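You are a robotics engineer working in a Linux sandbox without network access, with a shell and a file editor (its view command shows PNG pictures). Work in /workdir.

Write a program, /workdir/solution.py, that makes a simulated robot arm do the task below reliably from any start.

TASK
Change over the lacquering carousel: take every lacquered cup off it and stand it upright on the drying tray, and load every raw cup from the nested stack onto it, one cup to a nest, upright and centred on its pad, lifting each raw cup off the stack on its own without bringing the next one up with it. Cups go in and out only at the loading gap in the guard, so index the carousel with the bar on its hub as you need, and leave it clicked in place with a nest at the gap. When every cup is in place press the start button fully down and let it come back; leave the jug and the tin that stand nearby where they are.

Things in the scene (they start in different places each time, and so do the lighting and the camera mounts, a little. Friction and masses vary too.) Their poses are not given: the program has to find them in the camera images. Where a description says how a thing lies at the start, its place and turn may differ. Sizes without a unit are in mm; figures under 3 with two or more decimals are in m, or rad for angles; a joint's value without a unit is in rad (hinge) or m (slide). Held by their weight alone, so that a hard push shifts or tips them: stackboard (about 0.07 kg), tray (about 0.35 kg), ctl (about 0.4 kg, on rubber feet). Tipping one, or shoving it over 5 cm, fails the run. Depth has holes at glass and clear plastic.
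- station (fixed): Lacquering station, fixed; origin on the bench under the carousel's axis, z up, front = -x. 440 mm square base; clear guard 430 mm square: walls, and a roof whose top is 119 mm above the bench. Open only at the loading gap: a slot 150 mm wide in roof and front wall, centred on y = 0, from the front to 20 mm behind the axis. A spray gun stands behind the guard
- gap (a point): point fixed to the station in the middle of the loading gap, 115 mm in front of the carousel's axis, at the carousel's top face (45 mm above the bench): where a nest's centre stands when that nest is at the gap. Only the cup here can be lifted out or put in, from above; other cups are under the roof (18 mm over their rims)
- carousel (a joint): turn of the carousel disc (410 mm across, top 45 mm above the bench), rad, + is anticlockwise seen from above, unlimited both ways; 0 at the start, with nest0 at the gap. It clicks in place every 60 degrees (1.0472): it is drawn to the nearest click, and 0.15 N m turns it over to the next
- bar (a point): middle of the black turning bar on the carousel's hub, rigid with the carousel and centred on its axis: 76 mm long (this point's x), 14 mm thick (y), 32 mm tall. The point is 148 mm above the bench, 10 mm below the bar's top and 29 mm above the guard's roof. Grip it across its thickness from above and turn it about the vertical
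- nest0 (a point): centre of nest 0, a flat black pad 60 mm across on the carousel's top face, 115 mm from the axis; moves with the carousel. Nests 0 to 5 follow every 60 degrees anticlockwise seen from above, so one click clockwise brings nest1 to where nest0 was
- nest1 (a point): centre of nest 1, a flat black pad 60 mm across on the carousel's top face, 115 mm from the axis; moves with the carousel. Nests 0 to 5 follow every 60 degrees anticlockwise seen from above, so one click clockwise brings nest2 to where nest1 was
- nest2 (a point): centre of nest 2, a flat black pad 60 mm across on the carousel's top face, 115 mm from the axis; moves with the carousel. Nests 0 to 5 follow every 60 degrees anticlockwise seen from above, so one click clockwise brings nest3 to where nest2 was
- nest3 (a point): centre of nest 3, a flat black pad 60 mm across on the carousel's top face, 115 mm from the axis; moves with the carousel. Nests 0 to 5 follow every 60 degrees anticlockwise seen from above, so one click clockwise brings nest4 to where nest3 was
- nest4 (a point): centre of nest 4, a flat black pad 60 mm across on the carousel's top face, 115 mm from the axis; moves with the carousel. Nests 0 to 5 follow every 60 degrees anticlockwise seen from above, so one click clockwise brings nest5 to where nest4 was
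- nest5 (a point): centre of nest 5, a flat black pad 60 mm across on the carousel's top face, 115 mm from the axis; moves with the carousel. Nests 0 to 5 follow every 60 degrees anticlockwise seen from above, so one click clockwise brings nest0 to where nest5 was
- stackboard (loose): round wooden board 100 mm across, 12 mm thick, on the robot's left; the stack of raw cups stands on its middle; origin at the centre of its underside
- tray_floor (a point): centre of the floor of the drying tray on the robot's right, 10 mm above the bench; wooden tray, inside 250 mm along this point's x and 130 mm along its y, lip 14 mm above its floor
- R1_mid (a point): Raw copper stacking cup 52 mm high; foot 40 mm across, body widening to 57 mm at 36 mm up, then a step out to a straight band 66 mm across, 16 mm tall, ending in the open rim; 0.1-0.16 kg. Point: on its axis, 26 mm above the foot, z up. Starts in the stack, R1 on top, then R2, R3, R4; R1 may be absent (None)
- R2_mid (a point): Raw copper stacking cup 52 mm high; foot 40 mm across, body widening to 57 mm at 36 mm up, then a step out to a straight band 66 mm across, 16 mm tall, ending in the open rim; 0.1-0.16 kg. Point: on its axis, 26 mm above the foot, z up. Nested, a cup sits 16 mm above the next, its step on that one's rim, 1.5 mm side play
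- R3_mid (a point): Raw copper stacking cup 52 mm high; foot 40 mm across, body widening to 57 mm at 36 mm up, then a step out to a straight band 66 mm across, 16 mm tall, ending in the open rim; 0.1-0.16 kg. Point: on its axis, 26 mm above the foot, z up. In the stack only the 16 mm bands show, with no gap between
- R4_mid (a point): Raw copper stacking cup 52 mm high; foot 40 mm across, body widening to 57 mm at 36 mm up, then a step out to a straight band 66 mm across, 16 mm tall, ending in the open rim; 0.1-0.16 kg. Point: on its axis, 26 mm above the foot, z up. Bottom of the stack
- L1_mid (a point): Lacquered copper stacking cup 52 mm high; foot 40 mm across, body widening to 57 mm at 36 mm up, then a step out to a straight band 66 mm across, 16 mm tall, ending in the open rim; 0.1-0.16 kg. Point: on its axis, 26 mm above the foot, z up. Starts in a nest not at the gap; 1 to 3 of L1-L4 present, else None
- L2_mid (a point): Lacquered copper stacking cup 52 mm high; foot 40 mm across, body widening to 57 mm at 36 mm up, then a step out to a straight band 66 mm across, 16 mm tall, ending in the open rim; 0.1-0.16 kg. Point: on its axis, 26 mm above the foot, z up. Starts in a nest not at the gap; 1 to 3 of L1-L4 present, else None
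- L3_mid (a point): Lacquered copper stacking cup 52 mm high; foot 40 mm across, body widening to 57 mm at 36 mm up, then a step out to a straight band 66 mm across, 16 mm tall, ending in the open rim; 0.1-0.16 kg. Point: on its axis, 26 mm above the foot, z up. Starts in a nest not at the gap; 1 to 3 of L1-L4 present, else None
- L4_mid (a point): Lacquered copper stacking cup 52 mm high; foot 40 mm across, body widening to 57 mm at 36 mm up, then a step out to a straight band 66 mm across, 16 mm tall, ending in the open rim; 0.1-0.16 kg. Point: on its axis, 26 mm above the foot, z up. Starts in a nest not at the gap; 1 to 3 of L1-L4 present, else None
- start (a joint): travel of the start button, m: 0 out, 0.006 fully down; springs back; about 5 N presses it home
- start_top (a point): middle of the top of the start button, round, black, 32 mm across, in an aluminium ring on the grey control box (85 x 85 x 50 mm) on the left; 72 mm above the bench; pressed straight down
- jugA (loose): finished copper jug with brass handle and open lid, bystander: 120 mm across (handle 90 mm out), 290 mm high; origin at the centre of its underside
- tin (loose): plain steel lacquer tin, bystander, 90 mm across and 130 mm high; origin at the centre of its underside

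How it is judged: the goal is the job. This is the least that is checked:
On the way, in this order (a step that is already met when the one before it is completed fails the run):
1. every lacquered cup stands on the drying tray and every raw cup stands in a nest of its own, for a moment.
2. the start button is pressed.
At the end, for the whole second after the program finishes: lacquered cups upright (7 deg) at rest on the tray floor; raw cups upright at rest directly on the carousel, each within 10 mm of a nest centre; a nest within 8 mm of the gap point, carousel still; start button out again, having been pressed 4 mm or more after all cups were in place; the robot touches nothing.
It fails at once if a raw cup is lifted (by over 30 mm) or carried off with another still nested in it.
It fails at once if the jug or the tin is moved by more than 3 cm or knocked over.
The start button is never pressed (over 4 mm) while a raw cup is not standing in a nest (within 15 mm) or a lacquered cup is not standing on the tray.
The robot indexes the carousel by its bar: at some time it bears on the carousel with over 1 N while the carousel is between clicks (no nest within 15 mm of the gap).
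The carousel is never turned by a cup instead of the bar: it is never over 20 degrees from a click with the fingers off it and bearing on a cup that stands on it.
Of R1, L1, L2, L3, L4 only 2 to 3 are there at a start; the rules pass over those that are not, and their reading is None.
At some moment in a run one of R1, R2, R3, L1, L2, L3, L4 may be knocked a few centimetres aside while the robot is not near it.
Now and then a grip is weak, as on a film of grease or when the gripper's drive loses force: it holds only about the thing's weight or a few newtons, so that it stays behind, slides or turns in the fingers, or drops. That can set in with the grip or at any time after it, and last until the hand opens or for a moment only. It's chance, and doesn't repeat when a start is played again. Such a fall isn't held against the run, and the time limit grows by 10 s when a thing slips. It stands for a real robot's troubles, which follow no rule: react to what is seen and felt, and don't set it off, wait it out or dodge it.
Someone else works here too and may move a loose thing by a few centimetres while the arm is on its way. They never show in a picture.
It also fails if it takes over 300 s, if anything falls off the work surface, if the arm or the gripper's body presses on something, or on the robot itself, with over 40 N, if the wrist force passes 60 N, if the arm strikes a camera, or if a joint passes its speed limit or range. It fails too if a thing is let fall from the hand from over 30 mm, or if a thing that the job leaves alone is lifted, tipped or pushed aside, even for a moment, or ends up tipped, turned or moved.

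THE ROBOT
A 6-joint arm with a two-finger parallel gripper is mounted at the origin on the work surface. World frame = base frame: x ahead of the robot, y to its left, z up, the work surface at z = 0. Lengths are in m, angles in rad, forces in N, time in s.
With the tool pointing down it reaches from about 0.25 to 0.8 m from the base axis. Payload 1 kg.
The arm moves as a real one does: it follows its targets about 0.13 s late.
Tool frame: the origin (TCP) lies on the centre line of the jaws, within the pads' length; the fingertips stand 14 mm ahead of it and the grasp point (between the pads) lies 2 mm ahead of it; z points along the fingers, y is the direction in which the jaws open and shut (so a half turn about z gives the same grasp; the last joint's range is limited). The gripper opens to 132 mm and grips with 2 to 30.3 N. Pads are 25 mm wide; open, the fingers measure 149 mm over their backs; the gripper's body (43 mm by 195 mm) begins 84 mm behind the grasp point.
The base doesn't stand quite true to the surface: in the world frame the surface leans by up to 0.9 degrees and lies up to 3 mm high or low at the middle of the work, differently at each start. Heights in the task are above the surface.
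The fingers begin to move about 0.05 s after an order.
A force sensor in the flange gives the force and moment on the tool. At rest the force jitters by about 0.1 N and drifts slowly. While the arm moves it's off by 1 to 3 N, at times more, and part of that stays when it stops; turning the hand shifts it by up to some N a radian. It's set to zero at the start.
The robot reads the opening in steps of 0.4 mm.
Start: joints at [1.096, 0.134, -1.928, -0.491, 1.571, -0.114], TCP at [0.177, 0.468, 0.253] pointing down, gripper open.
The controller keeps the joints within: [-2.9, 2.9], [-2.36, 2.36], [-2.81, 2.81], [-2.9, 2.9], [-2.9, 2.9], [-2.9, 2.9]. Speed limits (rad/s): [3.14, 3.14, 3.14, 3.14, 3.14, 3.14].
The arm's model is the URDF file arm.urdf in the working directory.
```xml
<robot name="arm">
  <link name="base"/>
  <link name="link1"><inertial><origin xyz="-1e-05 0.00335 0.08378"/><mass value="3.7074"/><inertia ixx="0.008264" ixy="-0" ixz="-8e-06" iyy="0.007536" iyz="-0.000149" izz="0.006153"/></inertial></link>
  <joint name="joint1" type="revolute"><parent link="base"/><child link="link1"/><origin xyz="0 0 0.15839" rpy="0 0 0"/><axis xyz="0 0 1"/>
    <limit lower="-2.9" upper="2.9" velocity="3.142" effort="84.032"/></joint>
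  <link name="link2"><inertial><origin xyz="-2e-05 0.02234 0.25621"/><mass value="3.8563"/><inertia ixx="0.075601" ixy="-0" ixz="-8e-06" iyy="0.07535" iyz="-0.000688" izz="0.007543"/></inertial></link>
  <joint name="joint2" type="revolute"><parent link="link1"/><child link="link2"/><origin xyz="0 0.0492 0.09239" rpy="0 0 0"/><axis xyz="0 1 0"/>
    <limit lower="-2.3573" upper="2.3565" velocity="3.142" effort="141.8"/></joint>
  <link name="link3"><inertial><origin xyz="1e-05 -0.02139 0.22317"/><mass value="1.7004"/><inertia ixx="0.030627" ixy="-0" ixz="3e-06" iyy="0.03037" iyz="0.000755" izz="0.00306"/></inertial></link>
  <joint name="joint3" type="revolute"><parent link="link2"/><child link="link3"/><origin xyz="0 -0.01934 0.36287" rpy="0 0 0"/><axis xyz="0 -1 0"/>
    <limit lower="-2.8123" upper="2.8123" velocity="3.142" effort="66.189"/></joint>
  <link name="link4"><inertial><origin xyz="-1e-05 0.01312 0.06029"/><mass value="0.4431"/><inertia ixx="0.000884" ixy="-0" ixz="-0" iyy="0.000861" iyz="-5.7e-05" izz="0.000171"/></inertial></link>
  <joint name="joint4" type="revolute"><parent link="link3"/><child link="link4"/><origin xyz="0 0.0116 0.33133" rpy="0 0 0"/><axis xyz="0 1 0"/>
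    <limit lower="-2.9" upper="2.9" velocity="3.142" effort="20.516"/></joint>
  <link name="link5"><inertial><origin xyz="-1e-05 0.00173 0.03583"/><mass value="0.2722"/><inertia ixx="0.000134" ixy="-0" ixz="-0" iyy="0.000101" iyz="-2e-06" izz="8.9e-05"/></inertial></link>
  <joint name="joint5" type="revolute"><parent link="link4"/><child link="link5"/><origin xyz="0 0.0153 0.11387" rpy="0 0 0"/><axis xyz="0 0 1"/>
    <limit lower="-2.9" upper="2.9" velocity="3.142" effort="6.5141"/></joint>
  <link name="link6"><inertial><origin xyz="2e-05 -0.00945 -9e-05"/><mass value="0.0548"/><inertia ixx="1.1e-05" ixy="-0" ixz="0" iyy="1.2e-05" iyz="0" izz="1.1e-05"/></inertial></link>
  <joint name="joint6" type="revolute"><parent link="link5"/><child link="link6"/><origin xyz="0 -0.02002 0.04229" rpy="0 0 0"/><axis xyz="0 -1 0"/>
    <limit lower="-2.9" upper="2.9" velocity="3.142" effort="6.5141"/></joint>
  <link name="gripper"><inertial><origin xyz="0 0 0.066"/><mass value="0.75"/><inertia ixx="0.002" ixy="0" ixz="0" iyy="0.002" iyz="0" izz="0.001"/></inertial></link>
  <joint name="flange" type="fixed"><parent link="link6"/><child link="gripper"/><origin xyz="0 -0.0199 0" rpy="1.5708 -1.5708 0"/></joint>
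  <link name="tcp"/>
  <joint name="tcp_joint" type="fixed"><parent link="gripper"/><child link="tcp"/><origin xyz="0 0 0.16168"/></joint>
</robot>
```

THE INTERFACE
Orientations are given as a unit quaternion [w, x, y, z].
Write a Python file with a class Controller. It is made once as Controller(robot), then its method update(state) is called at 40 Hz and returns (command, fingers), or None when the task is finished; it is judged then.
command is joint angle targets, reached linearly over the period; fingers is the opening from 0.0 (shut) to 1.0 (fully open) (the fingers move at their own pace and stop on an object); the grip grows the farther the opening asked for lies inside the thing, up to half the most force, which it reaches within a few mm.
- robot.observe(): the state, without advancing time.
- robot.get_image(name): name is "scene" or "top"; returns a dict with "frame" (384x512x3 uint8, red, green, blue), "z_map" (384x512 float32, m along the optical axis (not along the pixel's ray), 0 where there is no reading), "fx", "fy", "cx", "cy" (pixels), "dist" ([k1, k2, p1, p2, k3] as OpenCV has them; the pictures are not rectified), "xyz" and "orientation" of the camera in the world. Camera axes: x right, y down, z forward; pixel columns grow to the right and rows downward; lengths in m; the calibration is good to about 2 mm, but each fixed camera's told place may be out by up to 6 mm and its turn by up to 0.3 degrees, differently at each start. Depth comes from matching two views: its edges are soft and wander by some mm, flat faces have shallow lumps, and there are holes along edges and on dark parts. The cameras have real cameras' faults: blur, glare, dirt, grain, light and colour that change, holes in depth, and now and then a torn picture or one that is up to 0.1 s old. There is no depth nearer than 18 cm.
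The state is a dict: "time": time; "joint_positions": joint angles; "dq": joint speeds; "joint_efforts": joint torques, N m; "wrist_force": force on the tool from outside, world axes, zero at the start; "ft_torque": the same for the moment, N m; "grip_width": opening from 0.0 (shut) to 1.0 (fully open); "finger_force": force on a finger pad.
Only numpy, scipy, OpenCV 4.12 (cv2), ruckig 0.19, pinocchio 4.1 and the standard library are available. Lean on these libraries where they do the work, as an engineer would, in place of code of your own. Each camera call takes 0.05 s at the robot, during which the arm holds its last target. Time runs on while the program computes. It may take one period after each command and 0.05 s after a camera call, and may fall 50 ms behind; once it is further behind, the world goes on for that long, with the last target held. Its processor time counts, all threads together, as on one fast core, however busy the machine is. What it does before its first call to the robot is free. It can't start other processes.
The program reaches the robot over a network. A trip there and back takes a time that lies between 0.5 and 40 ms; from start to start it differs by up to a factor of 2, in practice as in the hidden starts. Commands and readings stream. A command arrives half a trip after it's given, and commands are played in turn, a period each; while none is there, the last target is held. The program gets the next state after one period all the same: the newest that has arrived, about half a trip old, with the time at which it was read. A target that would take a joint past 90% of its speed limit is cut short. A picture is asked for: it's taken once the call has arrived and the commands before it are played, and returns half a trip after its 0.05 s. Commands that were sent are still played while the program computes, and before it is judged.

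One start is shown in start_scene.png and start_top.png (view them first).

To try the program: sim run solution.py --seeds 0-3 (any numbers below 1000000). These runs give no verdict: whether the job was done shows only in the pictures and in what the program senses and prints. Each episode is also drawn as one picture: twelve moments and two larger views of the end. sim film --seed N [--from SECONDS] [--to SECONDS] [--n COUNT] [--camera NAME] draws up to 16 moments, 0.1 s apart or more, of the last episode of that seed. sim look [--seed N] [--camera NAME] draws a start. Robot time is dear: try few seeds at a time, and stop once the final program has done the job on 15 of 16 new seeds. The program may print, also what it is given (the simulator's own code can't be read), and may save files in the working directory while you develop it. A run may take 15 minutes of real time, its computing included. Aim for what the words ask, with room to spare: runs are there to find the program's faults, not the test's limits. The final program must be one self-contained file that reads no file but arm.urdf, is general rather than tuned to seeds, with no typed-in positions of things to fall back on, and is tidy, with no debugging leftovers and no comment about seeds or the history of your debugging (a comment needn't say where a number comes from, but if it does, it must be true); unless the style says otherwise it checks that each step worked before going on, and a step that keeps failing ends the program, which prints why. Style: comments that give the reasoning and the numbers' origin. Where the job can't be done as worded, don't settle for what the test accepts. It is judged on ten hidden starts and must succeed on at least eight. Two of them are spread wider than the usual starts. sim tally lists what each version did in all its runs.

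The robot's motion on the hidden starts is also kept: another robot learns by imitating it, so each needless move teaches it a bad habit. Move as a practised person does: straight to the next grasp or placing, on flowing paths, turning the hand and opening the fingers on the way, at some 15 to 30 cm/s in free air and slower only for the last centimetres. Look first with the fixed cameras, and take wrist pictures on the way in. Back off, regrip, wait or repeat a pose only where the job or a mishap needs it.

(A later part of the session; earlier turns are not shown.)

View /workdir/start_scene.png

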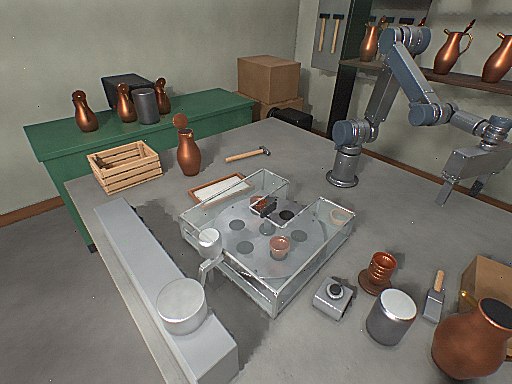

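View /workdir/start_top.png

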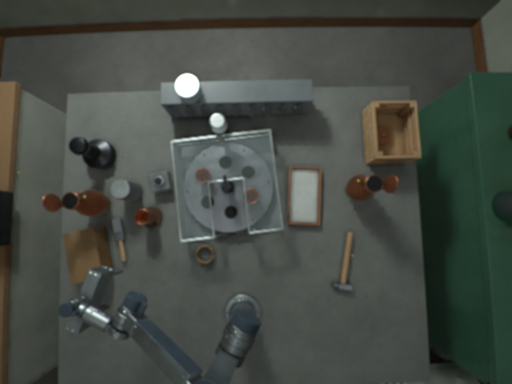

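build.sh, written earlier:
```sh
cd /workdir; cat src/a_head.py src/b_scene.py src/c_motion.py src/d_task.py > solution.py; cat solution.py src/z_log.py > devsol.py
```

```bash
cd /workdir && sh build.sh && cat src/a_head.py src/b_scene.py | head -c 29000
```

```bash
cd /workdir && cat src/a_head.py src/b_scene.py | tail -c +29001; wc src/*.py
```

```bash
cd /workdir && cat src/c_motion.py
```

```bash
cd /workdir && head -c 28000 src/d_task.py
```

```bash
cd /workdir && tail -c +28001 src/d_task.py; cat src/z_log.py src/z_drop.py
```

```text
"""Change over the lacquering carousel.

The two fixed cameras are first calibrated against the robot's own body, because their told
poses can be a centimetre out at the bench and a raw cup offers only a 16 mm band to grip.
From then on everything is in the station's frame: origin on the bench under the carousel's
axis, z normal to the bench, loading gap towards -x. The job is a loop that picks the next step
from what was last seen, so a knocked, moved or dropped thing just changes the next step.

Lengths are in m, angles in rad, forces in N, times in s.
"""
import itertools
from dataclasses import dataclass

import cv2
import numpy as np
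import pinocchio as pin
import ruckig
from scipy.optimize import least_squares
from scipy.spatial import cKDTree

cv2.setNumThreads(1)

# Sizes from the task description.
PERIOD = 0.025
GUARD_HALF, SLOT_HALF, SLOT_END, ROOF_Z = 0.215, 0.075, 0.020, 0.119
DISC_Z, DISC_R, NEST_R, PAD_R, CLICK = 0.045, 0.205, 0.115, 0.030, np.pi / 3
GAP = np.array([-NEST_R, 0.0])
BAR_HALF, BAR_THICK, BAR_BOTTOM, BAR_TOP = 0.038, 0.014, 0.126, 0.158
CUP_H, CUP_R, FOOT_R, WAIST_R, BAND = 0.052, 0.033, 0.020, 0.0285, 0.016
BOARD_Z, BOARD_R = 0.012, 0.050
TRAY_HALF, TRAY_Z, LIP_Z = np.array([0.125, 0.065]), 0.010, 0.024
BOX_HALF, BOX_Z, BUTTON_Z, BUTTON_R, BUTTON_TRAVEL = 0.0425, 0.050, 0.072, 0.016, 0.006
MAX_OPENING, FINGER_THICK, PAD_HALF, TIP_AHEAD = 0.132, 0.0085, 0.0125, 0.014
BODY_HALF, BODY_ABOVE_TIP = np.array([0.0215, 0.0975]), 0.096
JOINT_LIMIT = np.array([2.9, 2.36, 2.81, 2.9, 2.9, 2.9])

BAND_MID = CUP_H - BAND / 2
# A cup on its side rests on the edges of its foot and its band, so its mouth points up by this.
LYING_TILT = np.arctan2(CUP_R - FOOT_R, CUP_H - BAND)
LYING_BAND_Z = FOOT_R * np.cos(LYING_TILT) + BAND_MID * np.sin(LYING_TILT)

LIP_THICK = 0.010  # estimated from the pictures


class Failure(Exception):
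    """The job cannot go on; the message says why."""


def rot2(angle):
    c, s = np.cos(angle), np.sin(angle)
    return np.array([[c, -s], [s, c]])


def wrap(angle, period=2 * np.pi):
    return (angle + period / 2) % period - period / 2


def grid(xs, ys):
    """All pairs (x, y), with shape (len(ys), len(xs), 2)."""
    return np.stack(np.meshgrid(xs, ys), -1)


def at_height(xy, z):
    xy = np.asarray(xy, float)
    return np.concatenate([xy, np.full(xy.shape[:-1] + (1,), z)], -1)


def circle(radius, count=24):
    angle = np.arange(count) * 2 * np.pi / count
    return radius * np.c_[np.cos(angle), np.sin(angle)]


def box_distance(xy, half):
    """Signed distance to a rectangle centred on the origin."""
    d = np.abs(xy) - half
    return np.linalg.norm(np.maximum(d, 0), axis=-1) + np.minimum(d.max(-1), 0)


def roof_distance(xy):
    """Signed distance, in plan, to the guard's roof."""
    slot = box_distance(xy - [SLOT_END - 1.0, 0], [1.0, SLOT_HALF])
    return np.maximum(box_distance(xy, GUARD_HALF), -slot)


# ----------------------------------------------------------------------------- the arm

def flat_patch(link, axis, side, level, span_a, span_b):
    """Points and normals, 6 mm apart, on a face of a link that is square to one of its axes."""
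    ab = grid(np.arange(*span_a, 0.006), np.arange(*span_b, 0.006)).reshape(-1, 2)
    return link, np.insert(ab, axis, level, 1), np.insert(0 * ab, axis, side, 1)


def round_patch(link, axis, centre, radius, span):
    """The same for a cylinder along one of the link's axes."""
    ring, levels = circle(1.0, round(2 * np.pi * radius / 0.006)), np.arange(*span, 0.006)
    ab = np.tile(ring, (len(levels), 1))
    return (link, np.insert(centre + radius * ab, axis, np.repeat(levels, len(ring)), 1),
            np.insert(ab, axis, 0, 1))


class Arm:
    """Kinematics, and as much of the arm's shape as the cameras need."""

    # The URDF has no shapes. These were fitted to depth pictures of the arm, except for the
    # gripper's body, whose size is given. Each patch stops about 1 cm short of the edges,
    # where depth is soft.
    PATCHES = [
        round_patch('base', 2, (0, 0), 0.0526, (0.035, 0.131)),
        round_patch('link1', 1, (0, 0.0924), 0.0545, (-0.062, 0.031)),
        flat_patch('link1', 1, -1, -0.0776, (-0.024, 0.025), (0.068, 0.117)),
        flat_patch('link2', 0, 1, 0.0361, (0.009, 0.046), (0.08, 0.27)),
        flat_patch('link2', 0, -1, -0.0361, (0.009, 0.046), (0.08, 0.27)),
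        flat_patch('link2', 1, 1, 0.0569, (-0.024, 0.025), (0.08, 0.27)),
        flat_patch('link2', 1, -1, -0.0033, (-0.024, 0.025), (0.08, 0.27)),
        flat_patch('link3', 0, 1, 0.0255, (-0.035, -0.010), (0.07, 0.27)),
        flat_patch('link3', 0, -1, -0.0255, (-0.035, -0.010), (0.07, 0.27)),
        flat_patch('link3', 1, 1, -0.0024, (-0.012, 0.013), (0.07, 0.27)),
        flat_patch('link3', 1, -1, -0.0449, (-0.012, 0.013), (0.07, 0.27)),
        round_patch('link4', 2, (0, 0.0153), 0.0231, (0.055, 0.096)),
        flat_patch('tcp', 0, 1, BODY_HALF[0], (-0.084, 0.085), (-0.150, -0.093)),
        flat_patch('tcp', 0, -1, -BODY_HALF[0], (-0.084, 0.085), (-0.150, -0.093)),
        flat_patch('tcp', 1, 1, BODY_HALF[1], (-0.012, 0.013), (-0.150, -0.093)),
        flat_patch('tcp', 1, -1, -BODY_HALF[1], (-0.012, 0.013), (-0.150, -0.093)),
        flat_patch('tcp', 2, -1, -0.1617, (-0.012, 0.013), (0.039, 0.088)),
        flat_patch('tcp', 2, -1, -0.1617, (-0.012, 0.013), (-0.087, -0.038)),
    ]
    # Boxes (link, low corner, high corner) that enclose the arm, to mask it in pictures.
    BOXES = [
        ('base', (-0.075, -0.075, 0), (0.075, 0.075, 0.20)),
        ('link1', (-0.060, -0.080, 0.03), (0.060, 0.095, 0.155)),
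        ('link2', (-0.040, -0.008, 0), (0.040, 0.062, 0.36)),
        ('link2', (-0.050, -0.060, 0.31), (0.050, 0.100, 0.415)),
        ('link3', (-0.030, -0.050, 0), (0.030, 0.002, 0.33)),
        ('link3', (-0.040, -0.090, 0.285), (0.040, 0.050, 0.372)),
        ('link4', (-0.030, -0.015, 0), (0.030, 0.050, 0.14)),
        ('tcp', (-0.030, -0.030, -0.26), (0.030, 0.030, -0.16)),
        ('tcp', (-0.022, -0.098, -0.162), (0.022, 0.098, -0.082)),
    ]

    def __init__(self):
        self.model = pin.buildModelFromUrdf('arm.urdf')
        self.data = self.model.createData()
        self.base = pin.SE3.Identity()  # the robot's base in the frame being worked in

    def links(self, q):
        pin.framesForwardKinematics(self.model, self.data, q)
        return {name: self.base * self.data.oMf[self.model.getFrameId(name)]
                for name in ('base', 'link1', 'link2', 'link3', 'link4', 'tcp')}

    def tip(self, q):
        """The point midway between the fingertips."""
        return self.links(q)['tcp'].act(np.array([0, 0, TIP_AHEAD]))

    def solve(self, tip, rotation, q):
        """Joint angles near q that put the fingertips at a pose, by Newton's method."""
        goal = self.base.actInv(pin.SE3(rotation, tip - TIP_AHEAD * rotation[:, 2]))
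        tcp = self.model.getFrameId('tcp')
        for _ in range(30):
            jacobian = pin.computeFrameJacobian(self.model, self.data, q, tcp, pin.LOCAL)
            pin.framesForwardKinematics(self.model, self.data, q)
            error = pin.log6(self.data.oMf[tcp].actInv(goal)).vector
            if np.abs(error).max() < 1e-6:
                return q if (np.abs(q) < JOINT_LIMIT - 0.02).all() else None
            step = np.linalg.lstsq(jacobian, error, rcond=None)[0]
            q = q + step / max(1.0, np.abs(step).max() / 0.4)
        return None

    def surface(self, q):
        links = self.links(q)
        points = [p @ links[k].rotation.T + links[k].translation for k, p, _ in self.PATCHES]
        normals = [n @ links[k].rotation.T for k, _, n in self.PATCHES]
        return np.vstack(points), np.vstack(normals)

    def hulls(self, q, opening):
        """Corner points of convex pieces that together cover the arm and its fingers."""
        fingers = [('tcp', (-PAD_HALF, side * opening / 2, -0.08),
                    (PAD_HALF, side * (opening / 2 + FINGER_THICK), TIP_AHEAD)) for side in (-1, 1)]
        links = self.links(q)
        return [np.array(list(itertools.product(*zip(low, high)))) @ links[k].rotation.T
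                + links[k].translation for k, low, high in self.BOXES + fingers]


# ------------------------------------------------------------------------- the cameras

class Camera:
    """A fixed camera: its lens, its pose in the frame being worked in and its depth scale."""

    def __init__(self, image):
        self.matrix = np.array([[image['fx'], 0, image['cx']], [0, image['fy'], image['cy']],
                                [0, 0, 1]])
        self.dist = np.asarray(image['dist'], float)
        rotation = pin.Quaternion(*map(float, image['orientation'])).normalized().matrix()
        self.told = pin.SE3(rotation, np.array(image['xyz'], float))
        self.pose, self.scale = self.told, 1.0
        rows, columns = image['z_map'].shape
        flat, _ = cv2.initInverseRectificationMap(self.matrix, self.dist, None, np.eye(3),
                                                  (columns, rows), cv2.CV_32FC2)
        self.rays = at_height(flat, 1.0)

    def project(self, points):
        """Pixels and depths of points. (cv2.projectPoints is slow: it also makes Jacobians.)"""
        local = (points - self.pose.translation) @ self.pose.rotation
        depth = np.maximum(local[..., 2], 0.05)
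        flat = local[..., :2] / depth[..., None]
        r2 = np.minimum(flat[..., 0] ** 2 + flat[..., 1] ** 2, 2.0)
        flat *= (1 + r2 * (self.dist[0] + r2 * (self.dist[1] + r2 * self.dist[4])))[..., None]
        return (flat * self.matrix.diagonal()[:2] + self.matrix[:2, 2]).astype(np.float32), depth

    def cast(self, points, z):
        """Where the lines of sight through the points meet the level z."""
        eye = self.pose.translation
        return (eye + (points - eye) * (z - eye[2]) / (points[..., 2:] - eye[2]))[..., :2]


def sample(image, pixels, mode=cv2.INTER_LINEAR):
    """The image's values at the pixels; NaN outside it."""
    rows = pixels if pixels.ndim == 3 else pixels[None]
    return cv2.remap(image, rows, None, mode, borderValue=np.nan).reshape(pixels.shape[:-1])


def merged(images):
    """Colour and depth (NaN in holes) of one picture, or the median of three, which is proof
    against a torn one."""
    def middle(arrays):
        if len(arrays) == 1:
            return arrays[0]
        a, b, c = arrays
        return np.maximum(np.minimum(a, b), np.minimum(np.maximum(a, b), c))
    depth = middle([image['z_map'] for image in images])
    return (middle([image['frame'] for image in images]),
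            np.where(depth > 0, depth, np.nan).astype(np.float32))


def calibrate(cameras, depths, arm, q, tie=None):
    """Correct each camera's pose and depth scale so that it sees the arm where the joints say it
    is, and so that both see the same flat bench. `tie` is one far point as each camera saw it, in
    its own axes. Leaves arm and cameras in the robot's frame and returns the bench's frame."""
    arm.base = pin.SE3.Identity()
    for camera in cameras:
        camera.pose, camera.scale = camera.told, 1.0
    body, normals = arm.surface(q)
    floor = grid(np.arange(0.1, 0.8, 0.015), np.arange(-0.55, 0.55, 0.015)).reshape(-1, 2)
    plane_rows = np.c_[floor - [0.5, 0], np.ones(len(floor))]
    normals = np.vstack([normals, np.tile([0, 0, 1.0], (len(floor), 1))])
    # The errors of neighbouring depth pixels go together, so each counts as less than it seems.
    weight = np.r_[np.full(len(body), 0.006), np.full(len(floor), 0.008)] ** -2
    # Unknowns: shift, turn and depth scale of each camera, then the bench's slopes and height.
    # Their spreads are about half of the stated worst cases; the scale's was measured.
    prior = np.r_[np.tile([0.003] * 3 + [0.002] * 3 + [0.003], len(cameras)), 0.01, 0.01, 0.003] ** -2
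    x = np.zeros(len(prior))
    for cutoff in (0.020, 0.015, 0.010, 0.007, 0.006, 0.006, 0.006):
        hessian, gradient = np.diag(prior), prior * x
        model = np.vstack([body, np.c_[floor, plane_rows @ x[-3:]]])
        for i, (camera, depth) in enumerate(zip(cameras, depths)):
            pixels, expected = camera.project(model)
            sight = model - camera.pose.translation
            seen = sight * (sample(depth, pixels) * camera.scale / expected)[:, None]
            error = ((seen - sight) * normals).sum(1)
            facing = -(sight * normals).sum(1) > 0.4 * np.linalg.norm(sight, axis=1)
            use = facing & (np.abs(error) < cutoff)
            if use[:len(body)].sum() < 150:
                raise Failure('a camera does not see enough of the arm to be calibrated')
            jacobian = np.zeros((len(model), len(x)))
            jacobian[:, 7 * i:7 * i + 7] = np.c_[normals, np.cross(seen, normals),
                                                 (seen * normals).sum(1)]
            jacobian[len(body):, -3:] = -plane_rows
            tukey = weight[use] * (1 - (error[use] / cutoff) ** 2) ** 2
            hessian += jacobian[use].T @ (jacobian[use] * tukey[:, None])
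            gradient += jacobian[use].T @ (tukey * error[use])
        if tie is not None:
            error, jacobian = np.zeros(2), np.zeros((2, len(x)))
            for i, (camera, point, sign) in enumerate(zip(cameras, tie, (1, -1))):
                error += sign * camera.pose.act(point)[:2]
                lever = pin.skew(camera.pose.rotation @ point)
                jacobian[:, 7 * i:7 * i + 6] = sign * np.c_[np.eye(3), -lever][:2]
            hessian += jacobian.T @ jacobian / 0.001 ** 2
            gradient += jacobian.T @ error / 0.001 ** 2
        x -= np.linalg.solve(hessian, gradient)
        for camera, fix in zip(cameras, x[:-3].reshape(-1, 7)):
            camera.pose = pin.SE3(pin.exp3(fix[3:6]) @ camera.told.rotation,
                                  camera.told.translation + fix[:3])
            camera.scale = 1 + fix[6]
    slope_x, slope_y, height = x[-3:]
    return pin.SE3(pin.exp3(np.array([slope_y, -slope_x, 0])), np.array([0, 0, height - 0.5 * slope_x]))


class View:
    """One picture, with the arm masked out, and ways to read it at places in the scene."""

    def __init__(self, name, camera, colour, depth, hulls):
        self.name, self.camera, self.colour = name, camera, colour
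        self.depth = depth * np.float32(camera.scale)
        self.arm_depth = np.full(depth.shape, np.inf, np.float32)
        # The outline is 2 pixels thick outside each piece, for blur and the picture's age.
        for pixels, depths in sorted(map(camera.project, hulls), key=lambda p: -p[1].min()):
            outline = cv2.convexHull(np.round(pixels).astype(np.int32))
            cv2.fillConvexPoly(self.arm_depth, outline, float(depths.min()))
            cv2.polylines(self.arm_depth, [outline], True, float(depths.min()), 4)

    def layer(self, feature, xy, z, clutter=()):
        """A feature of the picture, read on a grid of places on the level z. It is NaN behind the
        arm and in line with `clutter`: convex things, as points, that would mislead."""
        pixels, depth = self.camera.project(at_height(xy, z))
        if feature == 'hole':
            value = sample(np.isnan(self.depth).astype(np.float32), pixels)
        elif feature == 'height':
            eye = self.camera.pose.translation[2]
            value = eye + (z - eye) * sample(self.depth, pixels) / depth
        else:
            rgb = cv2.remap(self.colour, pixels, None, cv2.INTER_LINEAR).astype(np.float32)
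            red, green, blue = cv2.split(cv2.GaussianBlur(rgb, (0, 0), 1.0))
            grey = (red + green + blue) / 3
            if feature == 'dark':
                value = -np.log(grey + 15)
            else:  # 'red': copper and wood against the greys, whatever the brightness
                value = (red - (green + blue) / 2) / (grey + 25)
        mask, step = np.zeros(value.shape, np.uint8), xy[0, 1, 0] - xy[0, 0, 0]
        for points in clutter:
            corners = np.round((self.camera.cast(points, z) - xy[0, 0]) / step).astype(np.int32)
            cv2.fillConvexPoly(mask, cv2.convexHull(corners), 1)
        clear = cv2.dilate(mask, np.ones((3, 3), np.uint8)) == 0
        return np.where(clear & (sample(self.arm_depth, pixels, cv2.INTER_NEAREST) > depth),
                        value, np.nan)

    def dazzled(self, point):
        """Whether glare has all but washed out the picture about a point."""
        u, v = np.round(self.camera.project(point)[0]).astype(int)
        patch = self.colour[max(v - 4, 0):v + 5, max(u - 4, 0):u + 5]
        return not patch.size or patch.mean() > 228

    def screened(self, xy, z, centre, radius):
        """Which places on the level z lie behind something farther than radius from centre."""
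        pixels, depth = self.camera.project(at_height(xy, z))
        share = sample(self.depth, pixels, cv2.INTER_NEAREST) / depth
        eye = self.camera.pose.translation[:2]
        apart = np.linalg.norm(eye + (xy - eye) * share[..., None] - centre, axis=-1) > radius
        return cv2.dilate((apart & (share < 0.97)).astype(np.uint8), np.ones((5, 5), np.uint8)) > 0

    def cloud(self, xy, reach, top, step=1):
        """Measured points, not on the arm, in the part of the picture that shows the square of
        half-width reach about xy, from the bench up to top."""
        square = xy + grid([-1, 1], [-1, 1]).reshape(-1, 2) * reach
        pixels, _ = self.camera.project(np.vstack([at_height(square, 0), at_height(square, top)]))
        (u0, v0), (u1, v1) = np.maximum([pixels.min(0), pixels.max(0) + 1], 0).astype(int)
        window = np.s_[v0:v1:step, u0:u1:step]
        depth = self.depth[window]
        use = depth < self.arm_depth[window] - 0.03
        points = (self.camera.rays[window][use] * depth[use, None]) @ self.camera.pose.rotation.T
        points += self.camera.pose.translation
        return points[(np.abs(points[:, :2] - xy) < reach).all(1) & (points[:, 2] < top)]


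# ---------------------------------------------------------------------- finding things

def correlate(layer, shape):
    """Slide a shape over a layer, leaving out the NaNs of both. Returns maps of the normalised
    correlation, of the contrast, and of the share of the shape that was in sight."""
    seen, care = (np.isfinite(a).astype(np.float32) for a in (layer, shape))
    level = np.nanmean(layer) if seen.any() else 0.0
    f, t = (np.nan_to_num(a).astype(np.float32) for a in (layer - level, shape - np.nanmean(shape)))
    n, st, stt, sf, sff, sft = (cv2.matchTemplate(a, b, cv2.TM_CCORR) for a, b in (
        (seen, care), (seen, t), (seen, t * t), (f, care), (f * f, care), (f, t)))
    n = np.maximum(n, 1)
    whole = (t * t).sum()
    covariance = sft - sf * st / n
    spread = np.maximum(stt - st * st / n, 1e-3 * whole)
    likeness = covariance / np.sqrt(spread * np.maximum(sff - sf * sf / n, 1e-6))
    return np.clip(likeness, 0, 1), covariance / spread, spread / whole


@dataclass
class Match:
    xy: np.ndarray
    yaw: float
    score: float  # summed over the cues: a correlation of 0.6 gives 0.45, one of 0.9 gives 1.7
    sight: float  # the largest share of the shape that a cue had in sight at the guess


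def search(cues, guess, reach, size, step, yaws=(0.0,)):
    """Find a shape of half-size `size` within `reach` of a guess. A cue is a function that gives
    a layer on a grid of places, one that gives the shape on a grid of offsets, and the contrast
    below which a likeness is put down to noise. Each cue adds its log-likelihood, so a washed-out
    or hidden view simply has no say."""
    slide = np.ceil(np.broadcast_to(reach, 2) / step).astype(int)
    half = np.ceil(np.broadcast_to(size, 2) / step).astype(int)
    offsets = grid(*(np.arange(-k, k + 1) * step for k in half))
    places = guess + grid(*(np.arange(-k, k + 1) * step for k in slide + half))
    scores, sight = np.zeros((len(yaws), 2 * slide[1] + 1, 2 * slide[0] + 1)), 0.0
    for read, draw, faint in cues:
        layer = read(places)
        for score, yaw in zip(scores, yaws):
            likeness, contrast, share = correlate(layer, draw(offsets @ rot2(yaw)))
            trust = np.clip(contrast / faint, 0, 1) * np.clip(share / 0.45, 0, 1)
            score -= np.log(1 - 0.98 * (likeness * trust) ** 2)
            sight = max(sight, share[slide[1], slide[0]])
    best = np.unravel_index(scores.argmax(), scores.shape)
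    peak = np.array(best, float)
    for axis, i in enumerate(best):  # a parabola through the peak places it between the steps
        if 0 < i < scores.shape[axis] - 1:
            a, b, c = (scores[best[:axis] + (j,) + best[axis + 1:]] for j in (i - 1, i, i + 1))
            peak[axis] += 0.5 * (c - a) / max(2 * b - a - c, 1e-9)
    return Match(guess + (peak[:0:-1] - slide) * step, np.interp(peak[0], range(len(yaws)), yaws),
                 scores[best], sight)


def blob(distance, margin, soft=0.003):
    """A shape from its signed distance: 1 inside, 0 in a margin around it and NaN beyond."""
    return np.where(distance < margin, 0.5 - 0.5 * np.tanh(distance / soft), np.nan)


def cue(view, feature, z, draw, faint, clutter=()):
    return (lambda xy: view.layer(feature, xy, z, clutter)), draw, faint


def find_station(top):
    """The clear roof leaves a hole of its own shape in the top camera's depth."""
    roof = [cue(top, 'hole', ROOF_Z, lambda d: blob(roof_distance(d) + 0.005, 0.030, 0.004), 0.3)]
    rough = search(roof, np.array([0.55, 0]), 0.25, 0.32, 0.010, np.radians(np.arange(-40, 41, 4)))
    fine = search(roof, rough.xy, 0.012, 0.31, 0.004, rough.yaw + np.radians(np.arange(-3, 3.1, 1)))
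    if fine.score < 0.6:
        raise Failure('the station is not to be seen')
    return fine


def find_pads(view):
    """How far from where they belong a view shows the carousel's empty black pads."""
    pad = [cue(view, 'dark', DISC_Z, lambda d: blob(np.linalg.norm(d, axis=-1) - PAD_R, 0.012), 0.1)]
    found = [(search(pad, nest, 0.012, 0.044, 0.002), nest) for nest in circle(NEST_R, 6)]
    offsets = [match.xy - nest for match, nest in found if match.score > 1.5]
    return np.median(offsets, 0) if offsets else None


def find_tray(views, guess, reach, yaws, step, clutter=()):
    """The tray is a rectangle of wooden lip around a pale floor, and both stand off the bench."""
    def lip_distance(d):
        return np.abs(box_distance(d, TRAY_HALF + LIP_THICK / 2)) - LIP_THICK / 2

    def lip(view):  # a slanting view also shows the lip's sides, down to the floor
        side = (view.camera.cast(at_height(guess, TRAY_Z), LIP_Z) - guess) @ rot2(np.mean(yaws))
        return lambda d: blob(np.minimum(lip_distance(d), np.minimum(
            lip_distance(d - side / 2), lip_distance(d - side))), 0.014, 0.004)

    def relief(d):
        out = box_distance(d, TRAY_HALF + LIP_THICK)
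        shape = blob(out, 0.020, 0.005) + blob(lip_distance(d), 1.0, 0.004)
        return np.where(out > -0.035, shape / 2, np.nan)

    def low(xy):  # cups on the tray and tall things beside it are left out
        height = views[0].layer('height', xy, LIP_Z - 0.008, clutter)
        return np.where(height < LIP_Z + 0.006, height, np.nan)
    cues = [cue(view, 'red', LIP_Z, lip(view), 0.04, clutter) for view in views]
    return search(cues + [(low, relief, 0.008)], guess, reach, (0.175, 0.115), step, yaws)


def find_button(views, guess, reach, step):
    """A dark cap in a bright ring, on a box whose height marks it out from other dark spots."""
    def cap(d):
        return blob(np.linalg.norm(d, axis=-1) - BUTTON_R, 0.008)

    def knob(d):
        return blob(np.linalg.norm(d, axis=-1) - BUTTON_R - 0.004, 0.018, 0.005)

    def box(d):  # whichever way the box is turned, it covers the inner circle and not the outer
        r = np.linalg.norm(d, axis=-1)
        lid = np.where(r < BOX_HALF - 0.006, BOX_Z, np.where((r > 0.064) & (r < 0.074), 0, np.nan))
        return (lid + (BUTTON_Z - BOX_Z) * np.nan_to_num(knob(d))) / BUTTON_Z

    def from_above(view):  # anything taller than the button is something else
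        def read(xy):
            height = view.layer('height', xy, BOX_Z + 0.010)
            return np.where(height < BUTTON_Z + 0.008, height, 0 * height)
        return read, box, 0.05

    def from_the_side(view):  # rays that pass the box by are cut off at its lid
        def read(xy):
            height = view.layer('height', xy, BUTTON_Z - 0.004)
            return np.where(height < BUTTON_Z + 0.008, np.maximum(height, BOX_Z), np.nan)
        return read, knob, 0.010
    # The cap's side shows too, so the dark patch is centred about 4 mm below its top.
    cues = [cue(view, 'dark', BUTTON_Z - 0.004, cap, 0.4) for view in views]
    cues += [(from_above if view.name == 'top' else from_the_side)(view) for view in views]
    return search(cues, guess, reach, 0.076, step)


def find_stack(views, guess, reach):
    """Roughly: a copper disc of a cup's width, raised, but lower than the tin and the jugs."""
    def disc(d):
        return blob(np.linalg.norm(d, axis=-1) - CUP_R - 0.003, 0.025, 0.005)

    def low(xy):
        height = views[0].layer('height', xy, 0.09)
        return np.where(height < 0.120, height, 0 * height)
    cues = [cue(view, 'red', 0.09, disc, 0.3) for view in views]
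    return search(cues + [(low, disc, 0.05)], guess, reach, 0.065, 0.005)


def cup_rings(foot, axis=(0, 0, 1), count=1, start=0.0):
    """Points around the outside of a cup, or of a stack of them, whose hull is its outline from
    the height `start` up."""
    frame = pin.Quaternion.FromTwoVectors(np.array([0, 0, 1.0]), np.array(axis, float)).matrix()
    rings = ((np.interp(start, (0, CUP_H - BAND), (FOOT_R, WAIST_R)), start),
             (CUP_R, CUP_H - BAND), (CUP_R, CUP_H + (count - 1) * BAND))
    return foot + np.vstack([at_height(circle(r), h) for r, h in rings]) @ frame.T


def board_rings(xy, radius=BOARD_R):
    return np.vstack([at_height(xy + circle(radius), z) for z in (0, BOARD_Z)])


def hull_distance(xy, points):
    """Signed distance from places to the convex hull of some points (short of it off corners)."""
    corners = cv2.convexHull(points.astype(np.float32))[:, 0].astype(float)
    edges = np.roll(corners, -1, 0) - corners
    normals = edges[:, ::-1] * [1, -1] / np.linalg.norm(edges, axis=1, keepdims=True)
    return (xy @ normals.T - (corners * normals).sum(1)).max(-1)


def copper_cue(view, guess, reach, level, solid, clutter=(), ignore=None):
    """Compare a view's colour with the outline of a convex solid, given by its points when
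    standing at the guess. Colour also works through the guard, where there is no depth."""
    def read(xy):  # flattened off, so that the outline counts and not the highlights inside it
        layer = view.layer('red', xy, level, clutter)
        layer[view.screened(xy, level, guess, reach + CUP_R + 0.01)] = np.nan
        some = layer[::3, ::3][np.isfinite(layer[::3, ::3])]
        return 0.2 * np.tanh((layer - (np.percentile(some, 30) if len(some) else 0)) / 0.2)

    def outside(d, points):
        return hull_distance(d, view.camera.cast(points, level) - guess)

    def draw(d):
        distance = outside(d, solid)
        shape = blob(distance, 0.014, 0.004)
        if ignore is not None:
            shape[(outside(d, ignore) < 0) & (distance > -0.004)] = np.nan
        return shape
    return read, draw, 0.05


def spot_cup(views, guess, foot_z, reach, clutter=(), count=1, ignore=None, by_height=False):
    """Find an upright cup, or a stack, by its outline. The foot is left off: it is in shade, and
    with it a slanting view puts the cup 2 mm too far away."""
    solid = cup_rings(at_height(guess, foot_z), count=count, start=0.008)
    level = foot_z + CUP_H - BAND + (count - 1) * BAND / 2
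    cues = [copper_cue(view, guess, reach, level, solid, clutter, ignore) for view in views
            if not view.dazzled(at_height(guess, level))]
    if by_height and views[0].name == 'top':  # out in the open it also shows as a raised ring
        def ring(d):
            return blob(np.abs(np.linalg.norm(d, axis=-1) - WAIST_R) - 0.008, 0.015, 0.005)
        cues.append(cue(views[0], 'height', level, ring, 0.015, clutter))
    return search(cues, guess, reach, 0.064 + 0.008 * count, 0.003)


def wall_distance(radius, height, count=1):
    """Distance to the wall of a cup, or of a stack, from a point given about its axis and foot."""
    rise = (count - 1) * BAND
    lines = [((FOOT_R, 0), (WAIST_R, CUP_H - BAND)), ((WAIST_R, CUP_H - BAND), (CUP_R, CUP_H - BAND)),
             ((CUP_R, CUP_H - BAND), (CUP_R, CUP_H + rise)),
             ((0, rise + 0.002), (FOOT_R - 0.002, rise + 0.002)),
             ((FOOT_R - 0.002, rise + 0.002), (WAIST_R - 0.002, rise + CUP_H - BAND)),
             ((CUP_R - 0.002, rise + CUP_H - BAND), (CUP_R - 0.002, rise + CUP_H))]
    squares = []
    for (r0, h0), (r1, h1) in lines:
        dr, dh = r1 - r0, h1 - h0
        t = np.clip(((
```

```text
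radius - r0) * dr + (height - h0) * dh) / (dr * dr + dh * dh), 0, 1)
        squares.append((radius - r0 - t * dr) ** 2 + (height - h0 - t * dh) ** 2)
    return np.sqrt(np.min(squares, 0))


def fit_cup(points, guess, foot_z, count, reach):
    """Fit an upright cup, or a stack, to depth points. Returns its place and the points on it."""
    height = points[:, 2] - foot_z
    points = points[(height > 0.016) & (height < CUP_H + (count - 1) * BAND + 0.004)
                    & (np.linalg.norm(points[:, :2] - guess, axis=1) < reach + CUP_R + 0.01)]
    if len(points) < 30:
        return guess, points[:0]

    def misfit(xy, some=points):
        radius = np.linalg.norm(some[:, :2] - xy[..., None, :], axis=-1)
        return wall_distance(radius, some[:, 2] - foot_z, count)
    steps = np.arange(-reach, reach + 1e-6, 0.007)
    places = guess + grid(steps, steps).reshape(-1, 2)
    rough = places[np.minimum(misfit(places, points[::len(points) // 100 + 1]), 0.008).sum(1).argmin()]
    xy = least_squares(misfit, rough, loss='cauchy', f_scale=0.003, x_scale=0.01, max_nfev=12).x
    return xy, points[misfit(xy) < 0.005]


def count_stack(views, xy):
    """The number of cups in the stack, as a fraction, from the height of its rim; NaN if unseen.
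    Soft depth reads the thin rim low: by a measured 17 mm from above and 9 mm from the side."""
    heights, weights = [], []
    for view in views:
        points = view.cloud(xy, 0.045, 0.125)
        points = points[np.linalg.norm(points[:, :2] - xy, axis=1) < CUP_R + 0.009]
        top = at_height(xy + circle(CUP_R), BOARD_Z + CUP_H + BAND)
        pixels, depth = view.camera.project(top)
        if len(points) > 80 and (sample(view.arm_depth, pixels, cv2.INTER_NEAREST) > depth).mean() > 0.6:
            heights.append(np.percentile(points[:, 2], 93) + (0.017 if view.name == 'top' else 0.009))
            weights.append(1 if view.name == 'top' else 2)
    if not heights:
        return np.nan
    return max(0.0, 1 + (np.average(heights, weights=weights) - BOARD_Z - CUP_H) / BAND)


# ------------------------------------------------------------- what is known of the scene

@dataclass(eq=False)
class Cup:
    lacquered: bool
    xy: np.ndarray  # of the middle of its band
    floor: float  # height of what it rests on
    heading: float = None  # the direction of its mouth, if it lies on its side
    misses: int = 0  # looks in a row that should have shown it here and did not
    jolted: bool = False  # knocked or badly landed, so it may have tipped over
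    wedged: bool = False  # lying where the fingers cannot get astride its band
    felt: bool = True  # whether it has been in the fingers, or only seen

    @property
    def on_disc(self):
        return self.floor == DISC_Z

    @property
    def on_tray(self):
        return self.floor == TRAY_Z

    @property
    def nest(self):
        """The nearest nest, counted anticlockwise from the gap."""
        return round(np.arctan2(-self.xy[1], -self.xy[0]) / CLICK) % 6

    @property
    def done(self):
        if self.heading is not None:
            return False
        if self.lacquered:
            return self.on_tray
        # 10 mm is allowed, and the cameras place a cup to about 2 mm.
        return self.on_disc and np.linalg.norm(self.xy - nest_place(self.nest)) < 0.007

    def stance(self):
        """The centre of its foot and the direction of its axis."""
        if self.heading is None:
            return at_height(self.xy, self.floor), np.array([0, 0, 1.0])
        axis = np.r_[np.cos(LYING_TILT) * rot2(self.heading)[:, 0], np.sin(LYING_TILT)]
        return at_height(self.xy, self.floor + LYING_BAND_Z) - BAND_MID * axis, axis

    def rings(self):
        return cup_rings(*self.stance())


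GUARD_CORNERS = np.array(list(itertools.product(*[(-GUARD_HALF, GUARD_HALF)] * 2, (0, ROOF_Z))))
STACK = 'the top cup of the stack'


def nest_place(nest):
    return rot2(nest * CLICK) @ GAP


def outline(along, across):
    """Points round the square from -1 to 1, so many to a side."""
    places = grid(np.linspace(-1, 1, along), np.linspace(-1, 1, across)).reshape(-1, 2)
    return places[np.abs(places).max(1) == 1]


def filled_circle(radius):
    return np.vstack([circle(radius), circle(radius / 2, 10), [[0, 0]]])


class Scene:
    """Where everything is, kept up to date from the pictures."""

    SEEN = 0.7  # a cup scores 1.4 or more in one clear view, an empty nest under 0.3
    KNOCK = 0.066  # how far about a cup is looked for; knocks of 50 mm were seen

    def __init__(self, views, base):
        self.first_views, self.base = views, base  # base: where the robot stands
        self.turned = 0.0  # the carousel's angle; the bar lies along x at 0
        self.hub = np.zeros(2)  # where the fingers have felt its axis to be
        self.cups = []  # all that are neither in the stack nor in the hand

        # The tray is searched for all over the bench right of the station, the others left of it.
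        right, left, reach = np.array([-0.08, -0.46]), np.array([-0.08, 0.46]), np.array([0.33, 0.22])
        self.tray = find_tray(views, right, reach, np.radians(np.arange(-90, 90, 6)), 0.008)
        button, stack = find_button(views, left, reach, 0.004), find_stack(views, left, reach)
        for name, match, least in ('tray', self.tray, 0.8), ('button', button, 1.5), ('stack', stack, 1.2):
            if match.score < least:
                raise Failure(f'the {name} is not to be seen')
        self.button, self.stack, self.board = button.xy, stack.xy, stack.xy
        count = count_stack(views, self.stack)
        if not 0.5 < count < 4.6:
            raise Failure('the cups in the stack cannot be counted')
        self.stacked = min(round(count), 4)
        self.see_stack(views)
        self.see_tray(views)
        self.see_carousel(views)
        self.fixtures = np.vstack([self.guard_points(), self.bystander_points(views)])

    @staticmethod
    def guard_points():
        across = np.r_[np.linspace(-GUARD_HALF, -SLOT_HALF, 13), np.linspace(-0.06, 0.06, 11),
                       np.linspace(SLOT_HALF, GUARD_HALF, 13)]
        along = np.r_[np.linspace(-GUARD_HALF, SLOT_END, 25), np.linspace(0.035, GUARD_HALF, 13)]
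        places = grid(along, across).reshape(-1, 2)
        roof = roof_distance(places) < 1e-6
        # The base and its fittings stick out beyond the walls; they are no higher than the disc.
        skirt = (GUARD_HALF + 0.012) * outline(40, 40)
        return np.vstack([np.c_[places, np.where(roof, ROOF_Z, DISC_Z)], at_height(skirt, 0.035)])

    def bystander_points(self, views):
        """The tops of whatever else stands on the bench, one point to a square centimetre."""
        points = np.vstack([view.cloud(np.array([-0.1, 0]), 0.75, 0.45) for view in views])
        xy = points[:, :2]
        points = points[(points[:, 2] > 0.035) & (box_distance(xy, GUARD_HALF) > 0.015)
                        & (np.linalg.norm(xy - self.stack, axis=1) > BOARD_R + 0.010)
                        & (np.linalg.norm(xy - self.button, axis=1) > 0.070)]
        points = points[np.argsort(-points[:, 2])]
        cells = np.floor(points[:, :2] / 0.01).astype(int) @ [1000, 1]
        _, first, count = np.unique(cells, return_index=True, return_counts=True)
        return points[first[count > 1]] + [0, 0, 0.010]  # soft depth reads thin tops low

    def obstacles(self, but=None):
        """Points on top of everything the hand must clear, but for the thing it is after."""
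        bar = np.c_[np.linspace(-BAR_HALF, BAR_HALF, 9), np.zeros(9)]
        bar = np.vstack([bar + [0, side * BAR_THICK / 2] for side in (-1, 1)]) @ rot2(self.turned).T
        lip = outline(27, 15) * (TRAY_HALF + LIP_THICK / 2) @ rot2(self.tray.yaw).T
        parts = [self.fixtures, at_height(bar, BAR_TOP), at_height(self.tray.xy + lip, LIP_Z),
                 at_height(self.button + filled_circle(0.055), BOX_Z),
                 at_height(self.button + filled_circle(BUTTON_R + 0.008), BUTTON_Z),
                 at_height(self.board + filled_circle(BOARD_R), BOARD_Z)]
        if self.stacked and but is not STACK:
            parts.append(at_height(self.stack + filled_circle(CUP_R), self.stack_rim))
        for cup in self.cups:
            if cup is not but:
                height = CUP_H if cup.heading is None else 2 * CUP_R
                parts.append(at_height(cup.xy + filled_circle(CUP_R), cup.floor + height))
        return np.vstack(parts)

    @property
    def stack_rim(self):
        return BOARD_Z + CUP_H + (self.stacked - 1) * BAND

    def turn(self, angle):
        self.turned += angle
        for cup in self.cups:
            if cup.on_disc:
                cup.xy = rot2(angle) @ cup.xy
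                if cup.heading is not None:  # it may also roll, so it has to be found again
                    cup.heading, cup.wedged = cup.heading + angle, True

    def screens(self, but=None):
        """What may stand in line with a cup on the carousel: bar, slot rails and other cups."""
        bar = grid([-BAR_HALF, BAR_HALF], [-0.009, 0.009]).reshape(-1, 2) @ rot2(self.turned).T
        rail = grid([-GUARD_HALF, SLOT_END], [SLOT_HALF - 0.002, SLOT_HALF + 0.004]).reshape(-1, 2)
        rails = [at_height(rail * [1, side], ROOF_Z) for side in (-1, 1)]
        return ([np.vstack([at_height(bar, BAR_BOTTOM), at_height(bar, BAR_TOP)])] + rails
                + [cup.rings() for cup in self.cups if cup is not but])

    def lips(self):
        """The four sides of the tray, whose wood is as red as a cup."""
        corners = np.array([[1, 1], [1, -1], [-1, -1], [-1, 1]]) * TRAY_HALF
        strips = [np.array([a, b, a + np.sign(a) * LIP_THICK, b + np.sign(b) * LIP_THICK])
                  for a, b in zip(corners, np.roll(corners, 1, 0))]
        strips = [self.tray.xy + strip @ rot2(self.tray.yaw).T for strip in strips]
        return [np.vstack([at_height(strip, TRAY_Z), at_height(strip, LIP_Z)]) for strip in strips]

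    def stack_solids(self):
        stack = [cup_rings(at_height(self.stack, BOARD_Z), count=self.stacked)] if self.stacked else []
        return stack + [board_rings(self.board)]

    def see_cup(self, views, cup):
        """Follow one upright cup. Returns whether it was seen."""
        clutter = self.screens(cup) + ([] if cup.on_disc else self.lips() + self.stack_solids())
        if cup.floor < DISC_Z:  # two panes of the guard may hide it
            clutter.append(GUARD_CORNERS)
        match = spot_cup(views, cup.xy, cup.floor, self.KNOCK, clutter, by_height=not cup.on_disc)
        if match.score > self.SEEN:
            cup.jolted |= bool(np.linalg.norm(match.xy - cup.xy) > 0.010)
            cup.xy, cup.misses = match.xy, 0
        elif match.sight > 0.6:
            cup.misses += 1
        return match.score > self.SEEN

    def see_known_cups(self, views):
        for cup in self.cups:
            if not cup.on_tray and cup.heading is None:
                self.see_cup(views, cup)

    def see_carousel(self, views):
        """Follow the cups on the carousel. One that was not put there is a lacquered one."""
        self.see_known_cups(views)
        for nest in set(range(6)) - {cup.nest for cup in self.cups if cup.on_disc}:
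            match = spot_cup(views, nest_place(nest), DISC_Z, 0.045, self.screens())
            if match.score < 1.0 or any(np.linalg.norm(cup.xy - match.xy) < 0.055 for cup in self.cups):
                continue
            # The disc mirrors the cups, so each camera with a clear view has to agree.
            alone = [spot_cup([view], match.xy, DISC_Z, 0.009, self.screens()) for view in views]
            if all(one.score > 0.4 or one.sight < 0.6 for one in alone):
                self.cups.append(Cup(True, match.xy, DISC_Z, felt=False))

    def see_stack(self, views):
        """Follow the stack by its outline, and by the depth of its wall from the side. Returns
        False if it is not there; if it is hidden, the last sight of it stands."""
        if not self.stacked:
            return False
        others = [cup.rings() for cup in self.cups]
        guess = self.stack
        for _ in range(2):  # a second time if it has moved, as the board's mask must move with it
            match = spot_cup(views, guess, BOARD_Z, 0.054, others, self.stacked,
                             board_rings(guess + self.board - self.stack, BOARD_R + 0.008))
            moved, guess = np.linalg.norm(match.xy - guess), match.xy
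            if moved < 0.008:
                break
        found = [match.xy] if match.score > self.SEEN else []
        xy, points = fit_cup(views[-1].cloud(self.stack, 0.10, 0.125), self.stack, BOARD_Z,
                             self.stacked, 0.049)
        if len(points) > 70:
            found.append(xy)
        if not found:
            return match.sight < 0.4
        if np.linalg.norm(found[0] - found[-1]) > 0.008:
            found = found[-1:]  # the board can fool the outline but not the depth
        shift = np.mean(found, 0) - self.stack
        self.stack, self.board = self.stack + shift, self.board + shift
        return True

    def refind_stack(self, views):
        """Search afresh for a stack that is not where, or not as high as, it was thought to be."""
        match = find_stack(views, self.stack, 0.12)
        if match.score < 1.2 or not abs(count_stack(views, match.xy) - self.stacked) < 0.5:
            raise Failure(f'there is no upright stack of {self.stacked} cups any more')
        self.stack = self.board = match.xy
        self.see_stack(views)

    def see_tray(self, views, in_hand=()):
        """Follow the tray, and the cups that ride on it."""
        riders = [cup for cup in self.cups if cup.on_tray]
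        old, clutter = self.tray, [cup.rings() for cup in riders] + list(in_hand)
        new = find_tray(views, old.xy, 0.05, old.yaw + np.radians([-5, 0, 5]), 0.005, clutter)
        if abs(new.yaw - old.yaw) > np.radians(4):
            new = find_tray(views, new.xy, 0.02, new.yaw + np.radians(np.arange(-24, 25, 4)), 0.005, clutter)
        if new.score < 0.6:
            return False
        self.tray = new
        for cup in riders:
            cup.xy = new.xy + rot2(new.yaw - old.yaw) @ (cup.xy - old.xy)
        for cup in riders:
            if cup.heading is None:
                self.see_cup(views, cup)
        return True

    def see_button(self, views, reach=0.051):
        """Like see_stack."""
        match = find_button(views, self.button, reach, 0.003)
        if match.score > 0.9:
            self.button = match.xy
        return match.score > 0.9 or match.sight < 0.4

    def floors(self, xy):
        """The heights of the things that a cup at this place could be resting on."""
        if box_distance(xy, GUARD_HALF) < 0.005:
            return [ROOF_Z] * int(roof_distance(xy) < 0.010) + [DISC_Z]
        if box_distance((xy - self.tray.xy) @ rot2(self.tray.yaw), TRAY_HALF) < 0:
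            return [TRAY_Z]
        if np.linalg.norm(xy - self.board) < BOARD_R:
            return [BOARD_Z]
        return [0.0] + [BOX_Z] * int(np.linalg.norm(xy - self.button) < BOX_HALF)

    def best_pose(self, views, cup):
        """Try a cup upright and on its side at every heading, near where it is thought to be.
        Returns the best score, from outlines and from depth points on its wall, and that cup."""
        clutter = self.screens(cup) + self.lips() + self.stack_solids()
        clutter += [GUARD_CORNERS] * (cup.floor < DISC_Z)
        points = np.vstack([view.cloud(cup.xy, 0.055, cup.floor + 0.075) for view in views])
        points = points[points[:, 2] > cup.floor + 0.016]
        poses = []
        for heading in [None, *np.radians(np.arange(0, 360, 15))]:
            trial = Cup(cup.lacquered, cup.xy, cup.floor, heading)
            match = search([copper_cue(view, cup.xy, 0.03, cup.floor + CUP_R, trial.rings(), clutter)
                            for view in views], cup.xy, 0.03, 0.081, 0.003)
            trial.xy = match.xy
            foot, axis = trial.stance()
            height = (points - foot) @ axis
            radius = np.linalg.norm(points - foot - np.outer(height, axis), axis=1)
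            on_wall = np.exp(-(wall_distance(radius, height) / 0.004) ** 2).sum() / max(len(points), 60)
            poses.append((match.score + 3 * on_wall, trial))
        return max(poses, key=lambda pose: pose[0])

    def check_upright(self, views):
        """Make sure of the cups on the tray that may have tipped over; those under the roof can't."""
        for i, cup in enumerate(self.cups):
            if cup.jolted and cup.on_tray and not cup.misses:
                self.cups[i] = self.best_pose(views, cup)[1]

    def find_stray(self, views, near, lacquered):
        """Find a cup that is not where it was thought to be: a patch of copper that nothing known
        accounts for, which has a cup's outline from both cameras. Returns it, or None."""
        top, level = views[0], 0.08
        clutter = self.screens() + self.lips() + self.stack_solids()
        tried = []

        def disc(d):
            return blob(np.linalg.norm(d, axis=-1) - CUP_R, 0.020, 0.006)

        def new_copper(view, first):
            def read(xy):
                red = view.layer('red', xy, level, clutter + tried)
                before = first.layer('red', xy, level)
                # Off the carousel, what was red at the start is a bystander or its like.
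                old = (before > np.nanmedian(before) + 0.12) & (box_distance(xy, GUARD_HALF) > 0.02)
                return np.where(old & (red < before + 0.08), np.nan, red)
            return read

        def new_height(xy):
            rise = top.layer('height', xy, level, clutter + tried) - self.first_views[0].layer('height', xy, level)
            return np.clip(rise, 0, 0.04)
        cues = [(new_copper(top, self.first_views[0]), disc, 0.12), (new_height, disc, 0.025)]
        for _ in range(4):
            patch = search(cues, near, 0.40, 0.056, 0.005)
            if patch.score < 0.25:
                break
            score, cup = max((self.best_pose(views, Cup(lacquered, top.camera.cast(
                at_height(patch.xy, level), floor + CUP_R), floor)) for floor in self.floors(patch.xy)),
                key=lambda pose: pose[0])
            if score > 1.8:
                return cup
            tried.append(at_height(patch.xy + circle(CUP_R), level))
        return None

    def bare_spots(self, near):
        """Places on the bench, well within reach, with nothing about them; the nearest first."""
        places = self.base + grid(np.arange(0.1, 0.65, 0.005), np.arange(-0.6, 0.6, 0.005))
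        height, red = (self.first_views[0].layer(feature, places, 0.0) for feature in ('height', 'red'))
        height = cv2.blur(np.nan_to_num(height), (3, 3))
        bare = (height < 0.008) & (red < np.nanmedian(red) + 0.07)  # low things are mostly wooden
        spots = places[::8, ::8][cv2.erode(bare.astype(np.uint8), np.ones((23, 23), np.uint8))[::8, ::8] > 0]
        reach = np.linalg.norm(spots - self.base, axis=1)
        room, _ = cKDTree(self.obstacles()[:, :2]).query(spots)
        spots = spots[(reach > 0.30) & (reach < 0.60) & (room > 0.085)]
        return spots[np.argsort(np.linalg.norm(spots - near, axis=1))]

    def tray_spot(self):
        """Where the next cup goes: a row at 80 mm, unless a knocked cup is in the way."""
        taken = [(cup.xy - self.tray.xy) @ rot2(self.tray.yaw) for cup in self.cups if cup.on_tray]
        row = np.array([[0, 0], [-0.08, 0], [0.08, 0]])
        anywhere = grid(np.arange(-0.09, 0.091, 0.005), np.arange(-0.03, 0.031, 0.005)).reshape(-1, 2)

        def room(spots):
            gaps = [np.linalg.norm(spots - other, axis=1) - 2 * CUP_R for other in taken]
            to_lip = -box_distance(spots, TRAY_HALF) - 0.024  # a cup's radius at the lip's height
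            reach = np.linalg.norm(self.tray.xy + spots @ rot2(self.tray.yaw).T - self.base, axis=1)
            return np.min(gaps + [to_lip, 0.82 - reach], 0)
        free = room(row) > 0.008
        spot = row[free.argmax()] if free.any() else anywhere[room(anywhere).argmax()]
        if room(spot[None])[0] < 0.003:
            raise Failure('there is no room left on the tray')
        return self.tray.xy + rot2(self.tray.yaw) @ spot

    @property
    def gap_is_free(self):
        """Nothing is at the gap, not even the edge of a cup knocked from the next nest."""
        return all(np.linalg.norm(cup.xy - GAP) > 2 * CUP_R + 0.010 for cup in self.cups if cup.on_disc)

    def next_turn(self, coming=()):
        """Clicks to the next nest, on the shortest round that meets every cup that needs handling
        and enough empty nests for the raw cups. None if there is no such nest."""
        on_disc = [cup for cup in self.cups if cup.on_disc] + list(coming)
        stops = {cup.nest for cup in on_disc if not cup.done}
        empty = set(range(6)) - {cup.nest for cup in on_disc}
        raw = self.stacked + sum(not cup.lacquered and not cup.on_disc for cup in self.cups)
        extra = max(0, raw - sum(cup.lacquered for cup in on_disc))
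        rounds = [order for more in itertools.combinations(empty, extra)
                  for order in itertools.permutations(stops | set(more)) if order[:1] != (0,)]
        best = min(rounds, key=lambda order: np.abs(wrap(np.diff((0,) + order), 6)).sum(), default=())
        return -round(wrap(best[0], 6)) if best else None
  601  4040 31058 src/a_head.py
  372  2351 19429 src/b_scene.py
  247  1562 12558 src/c_motion.py
  567  2957 26804 src/d_task.py
   14   108   681 src/z_drop.py
   33   192  1885 src/z_log.py
 1834 11210 92415 total
```

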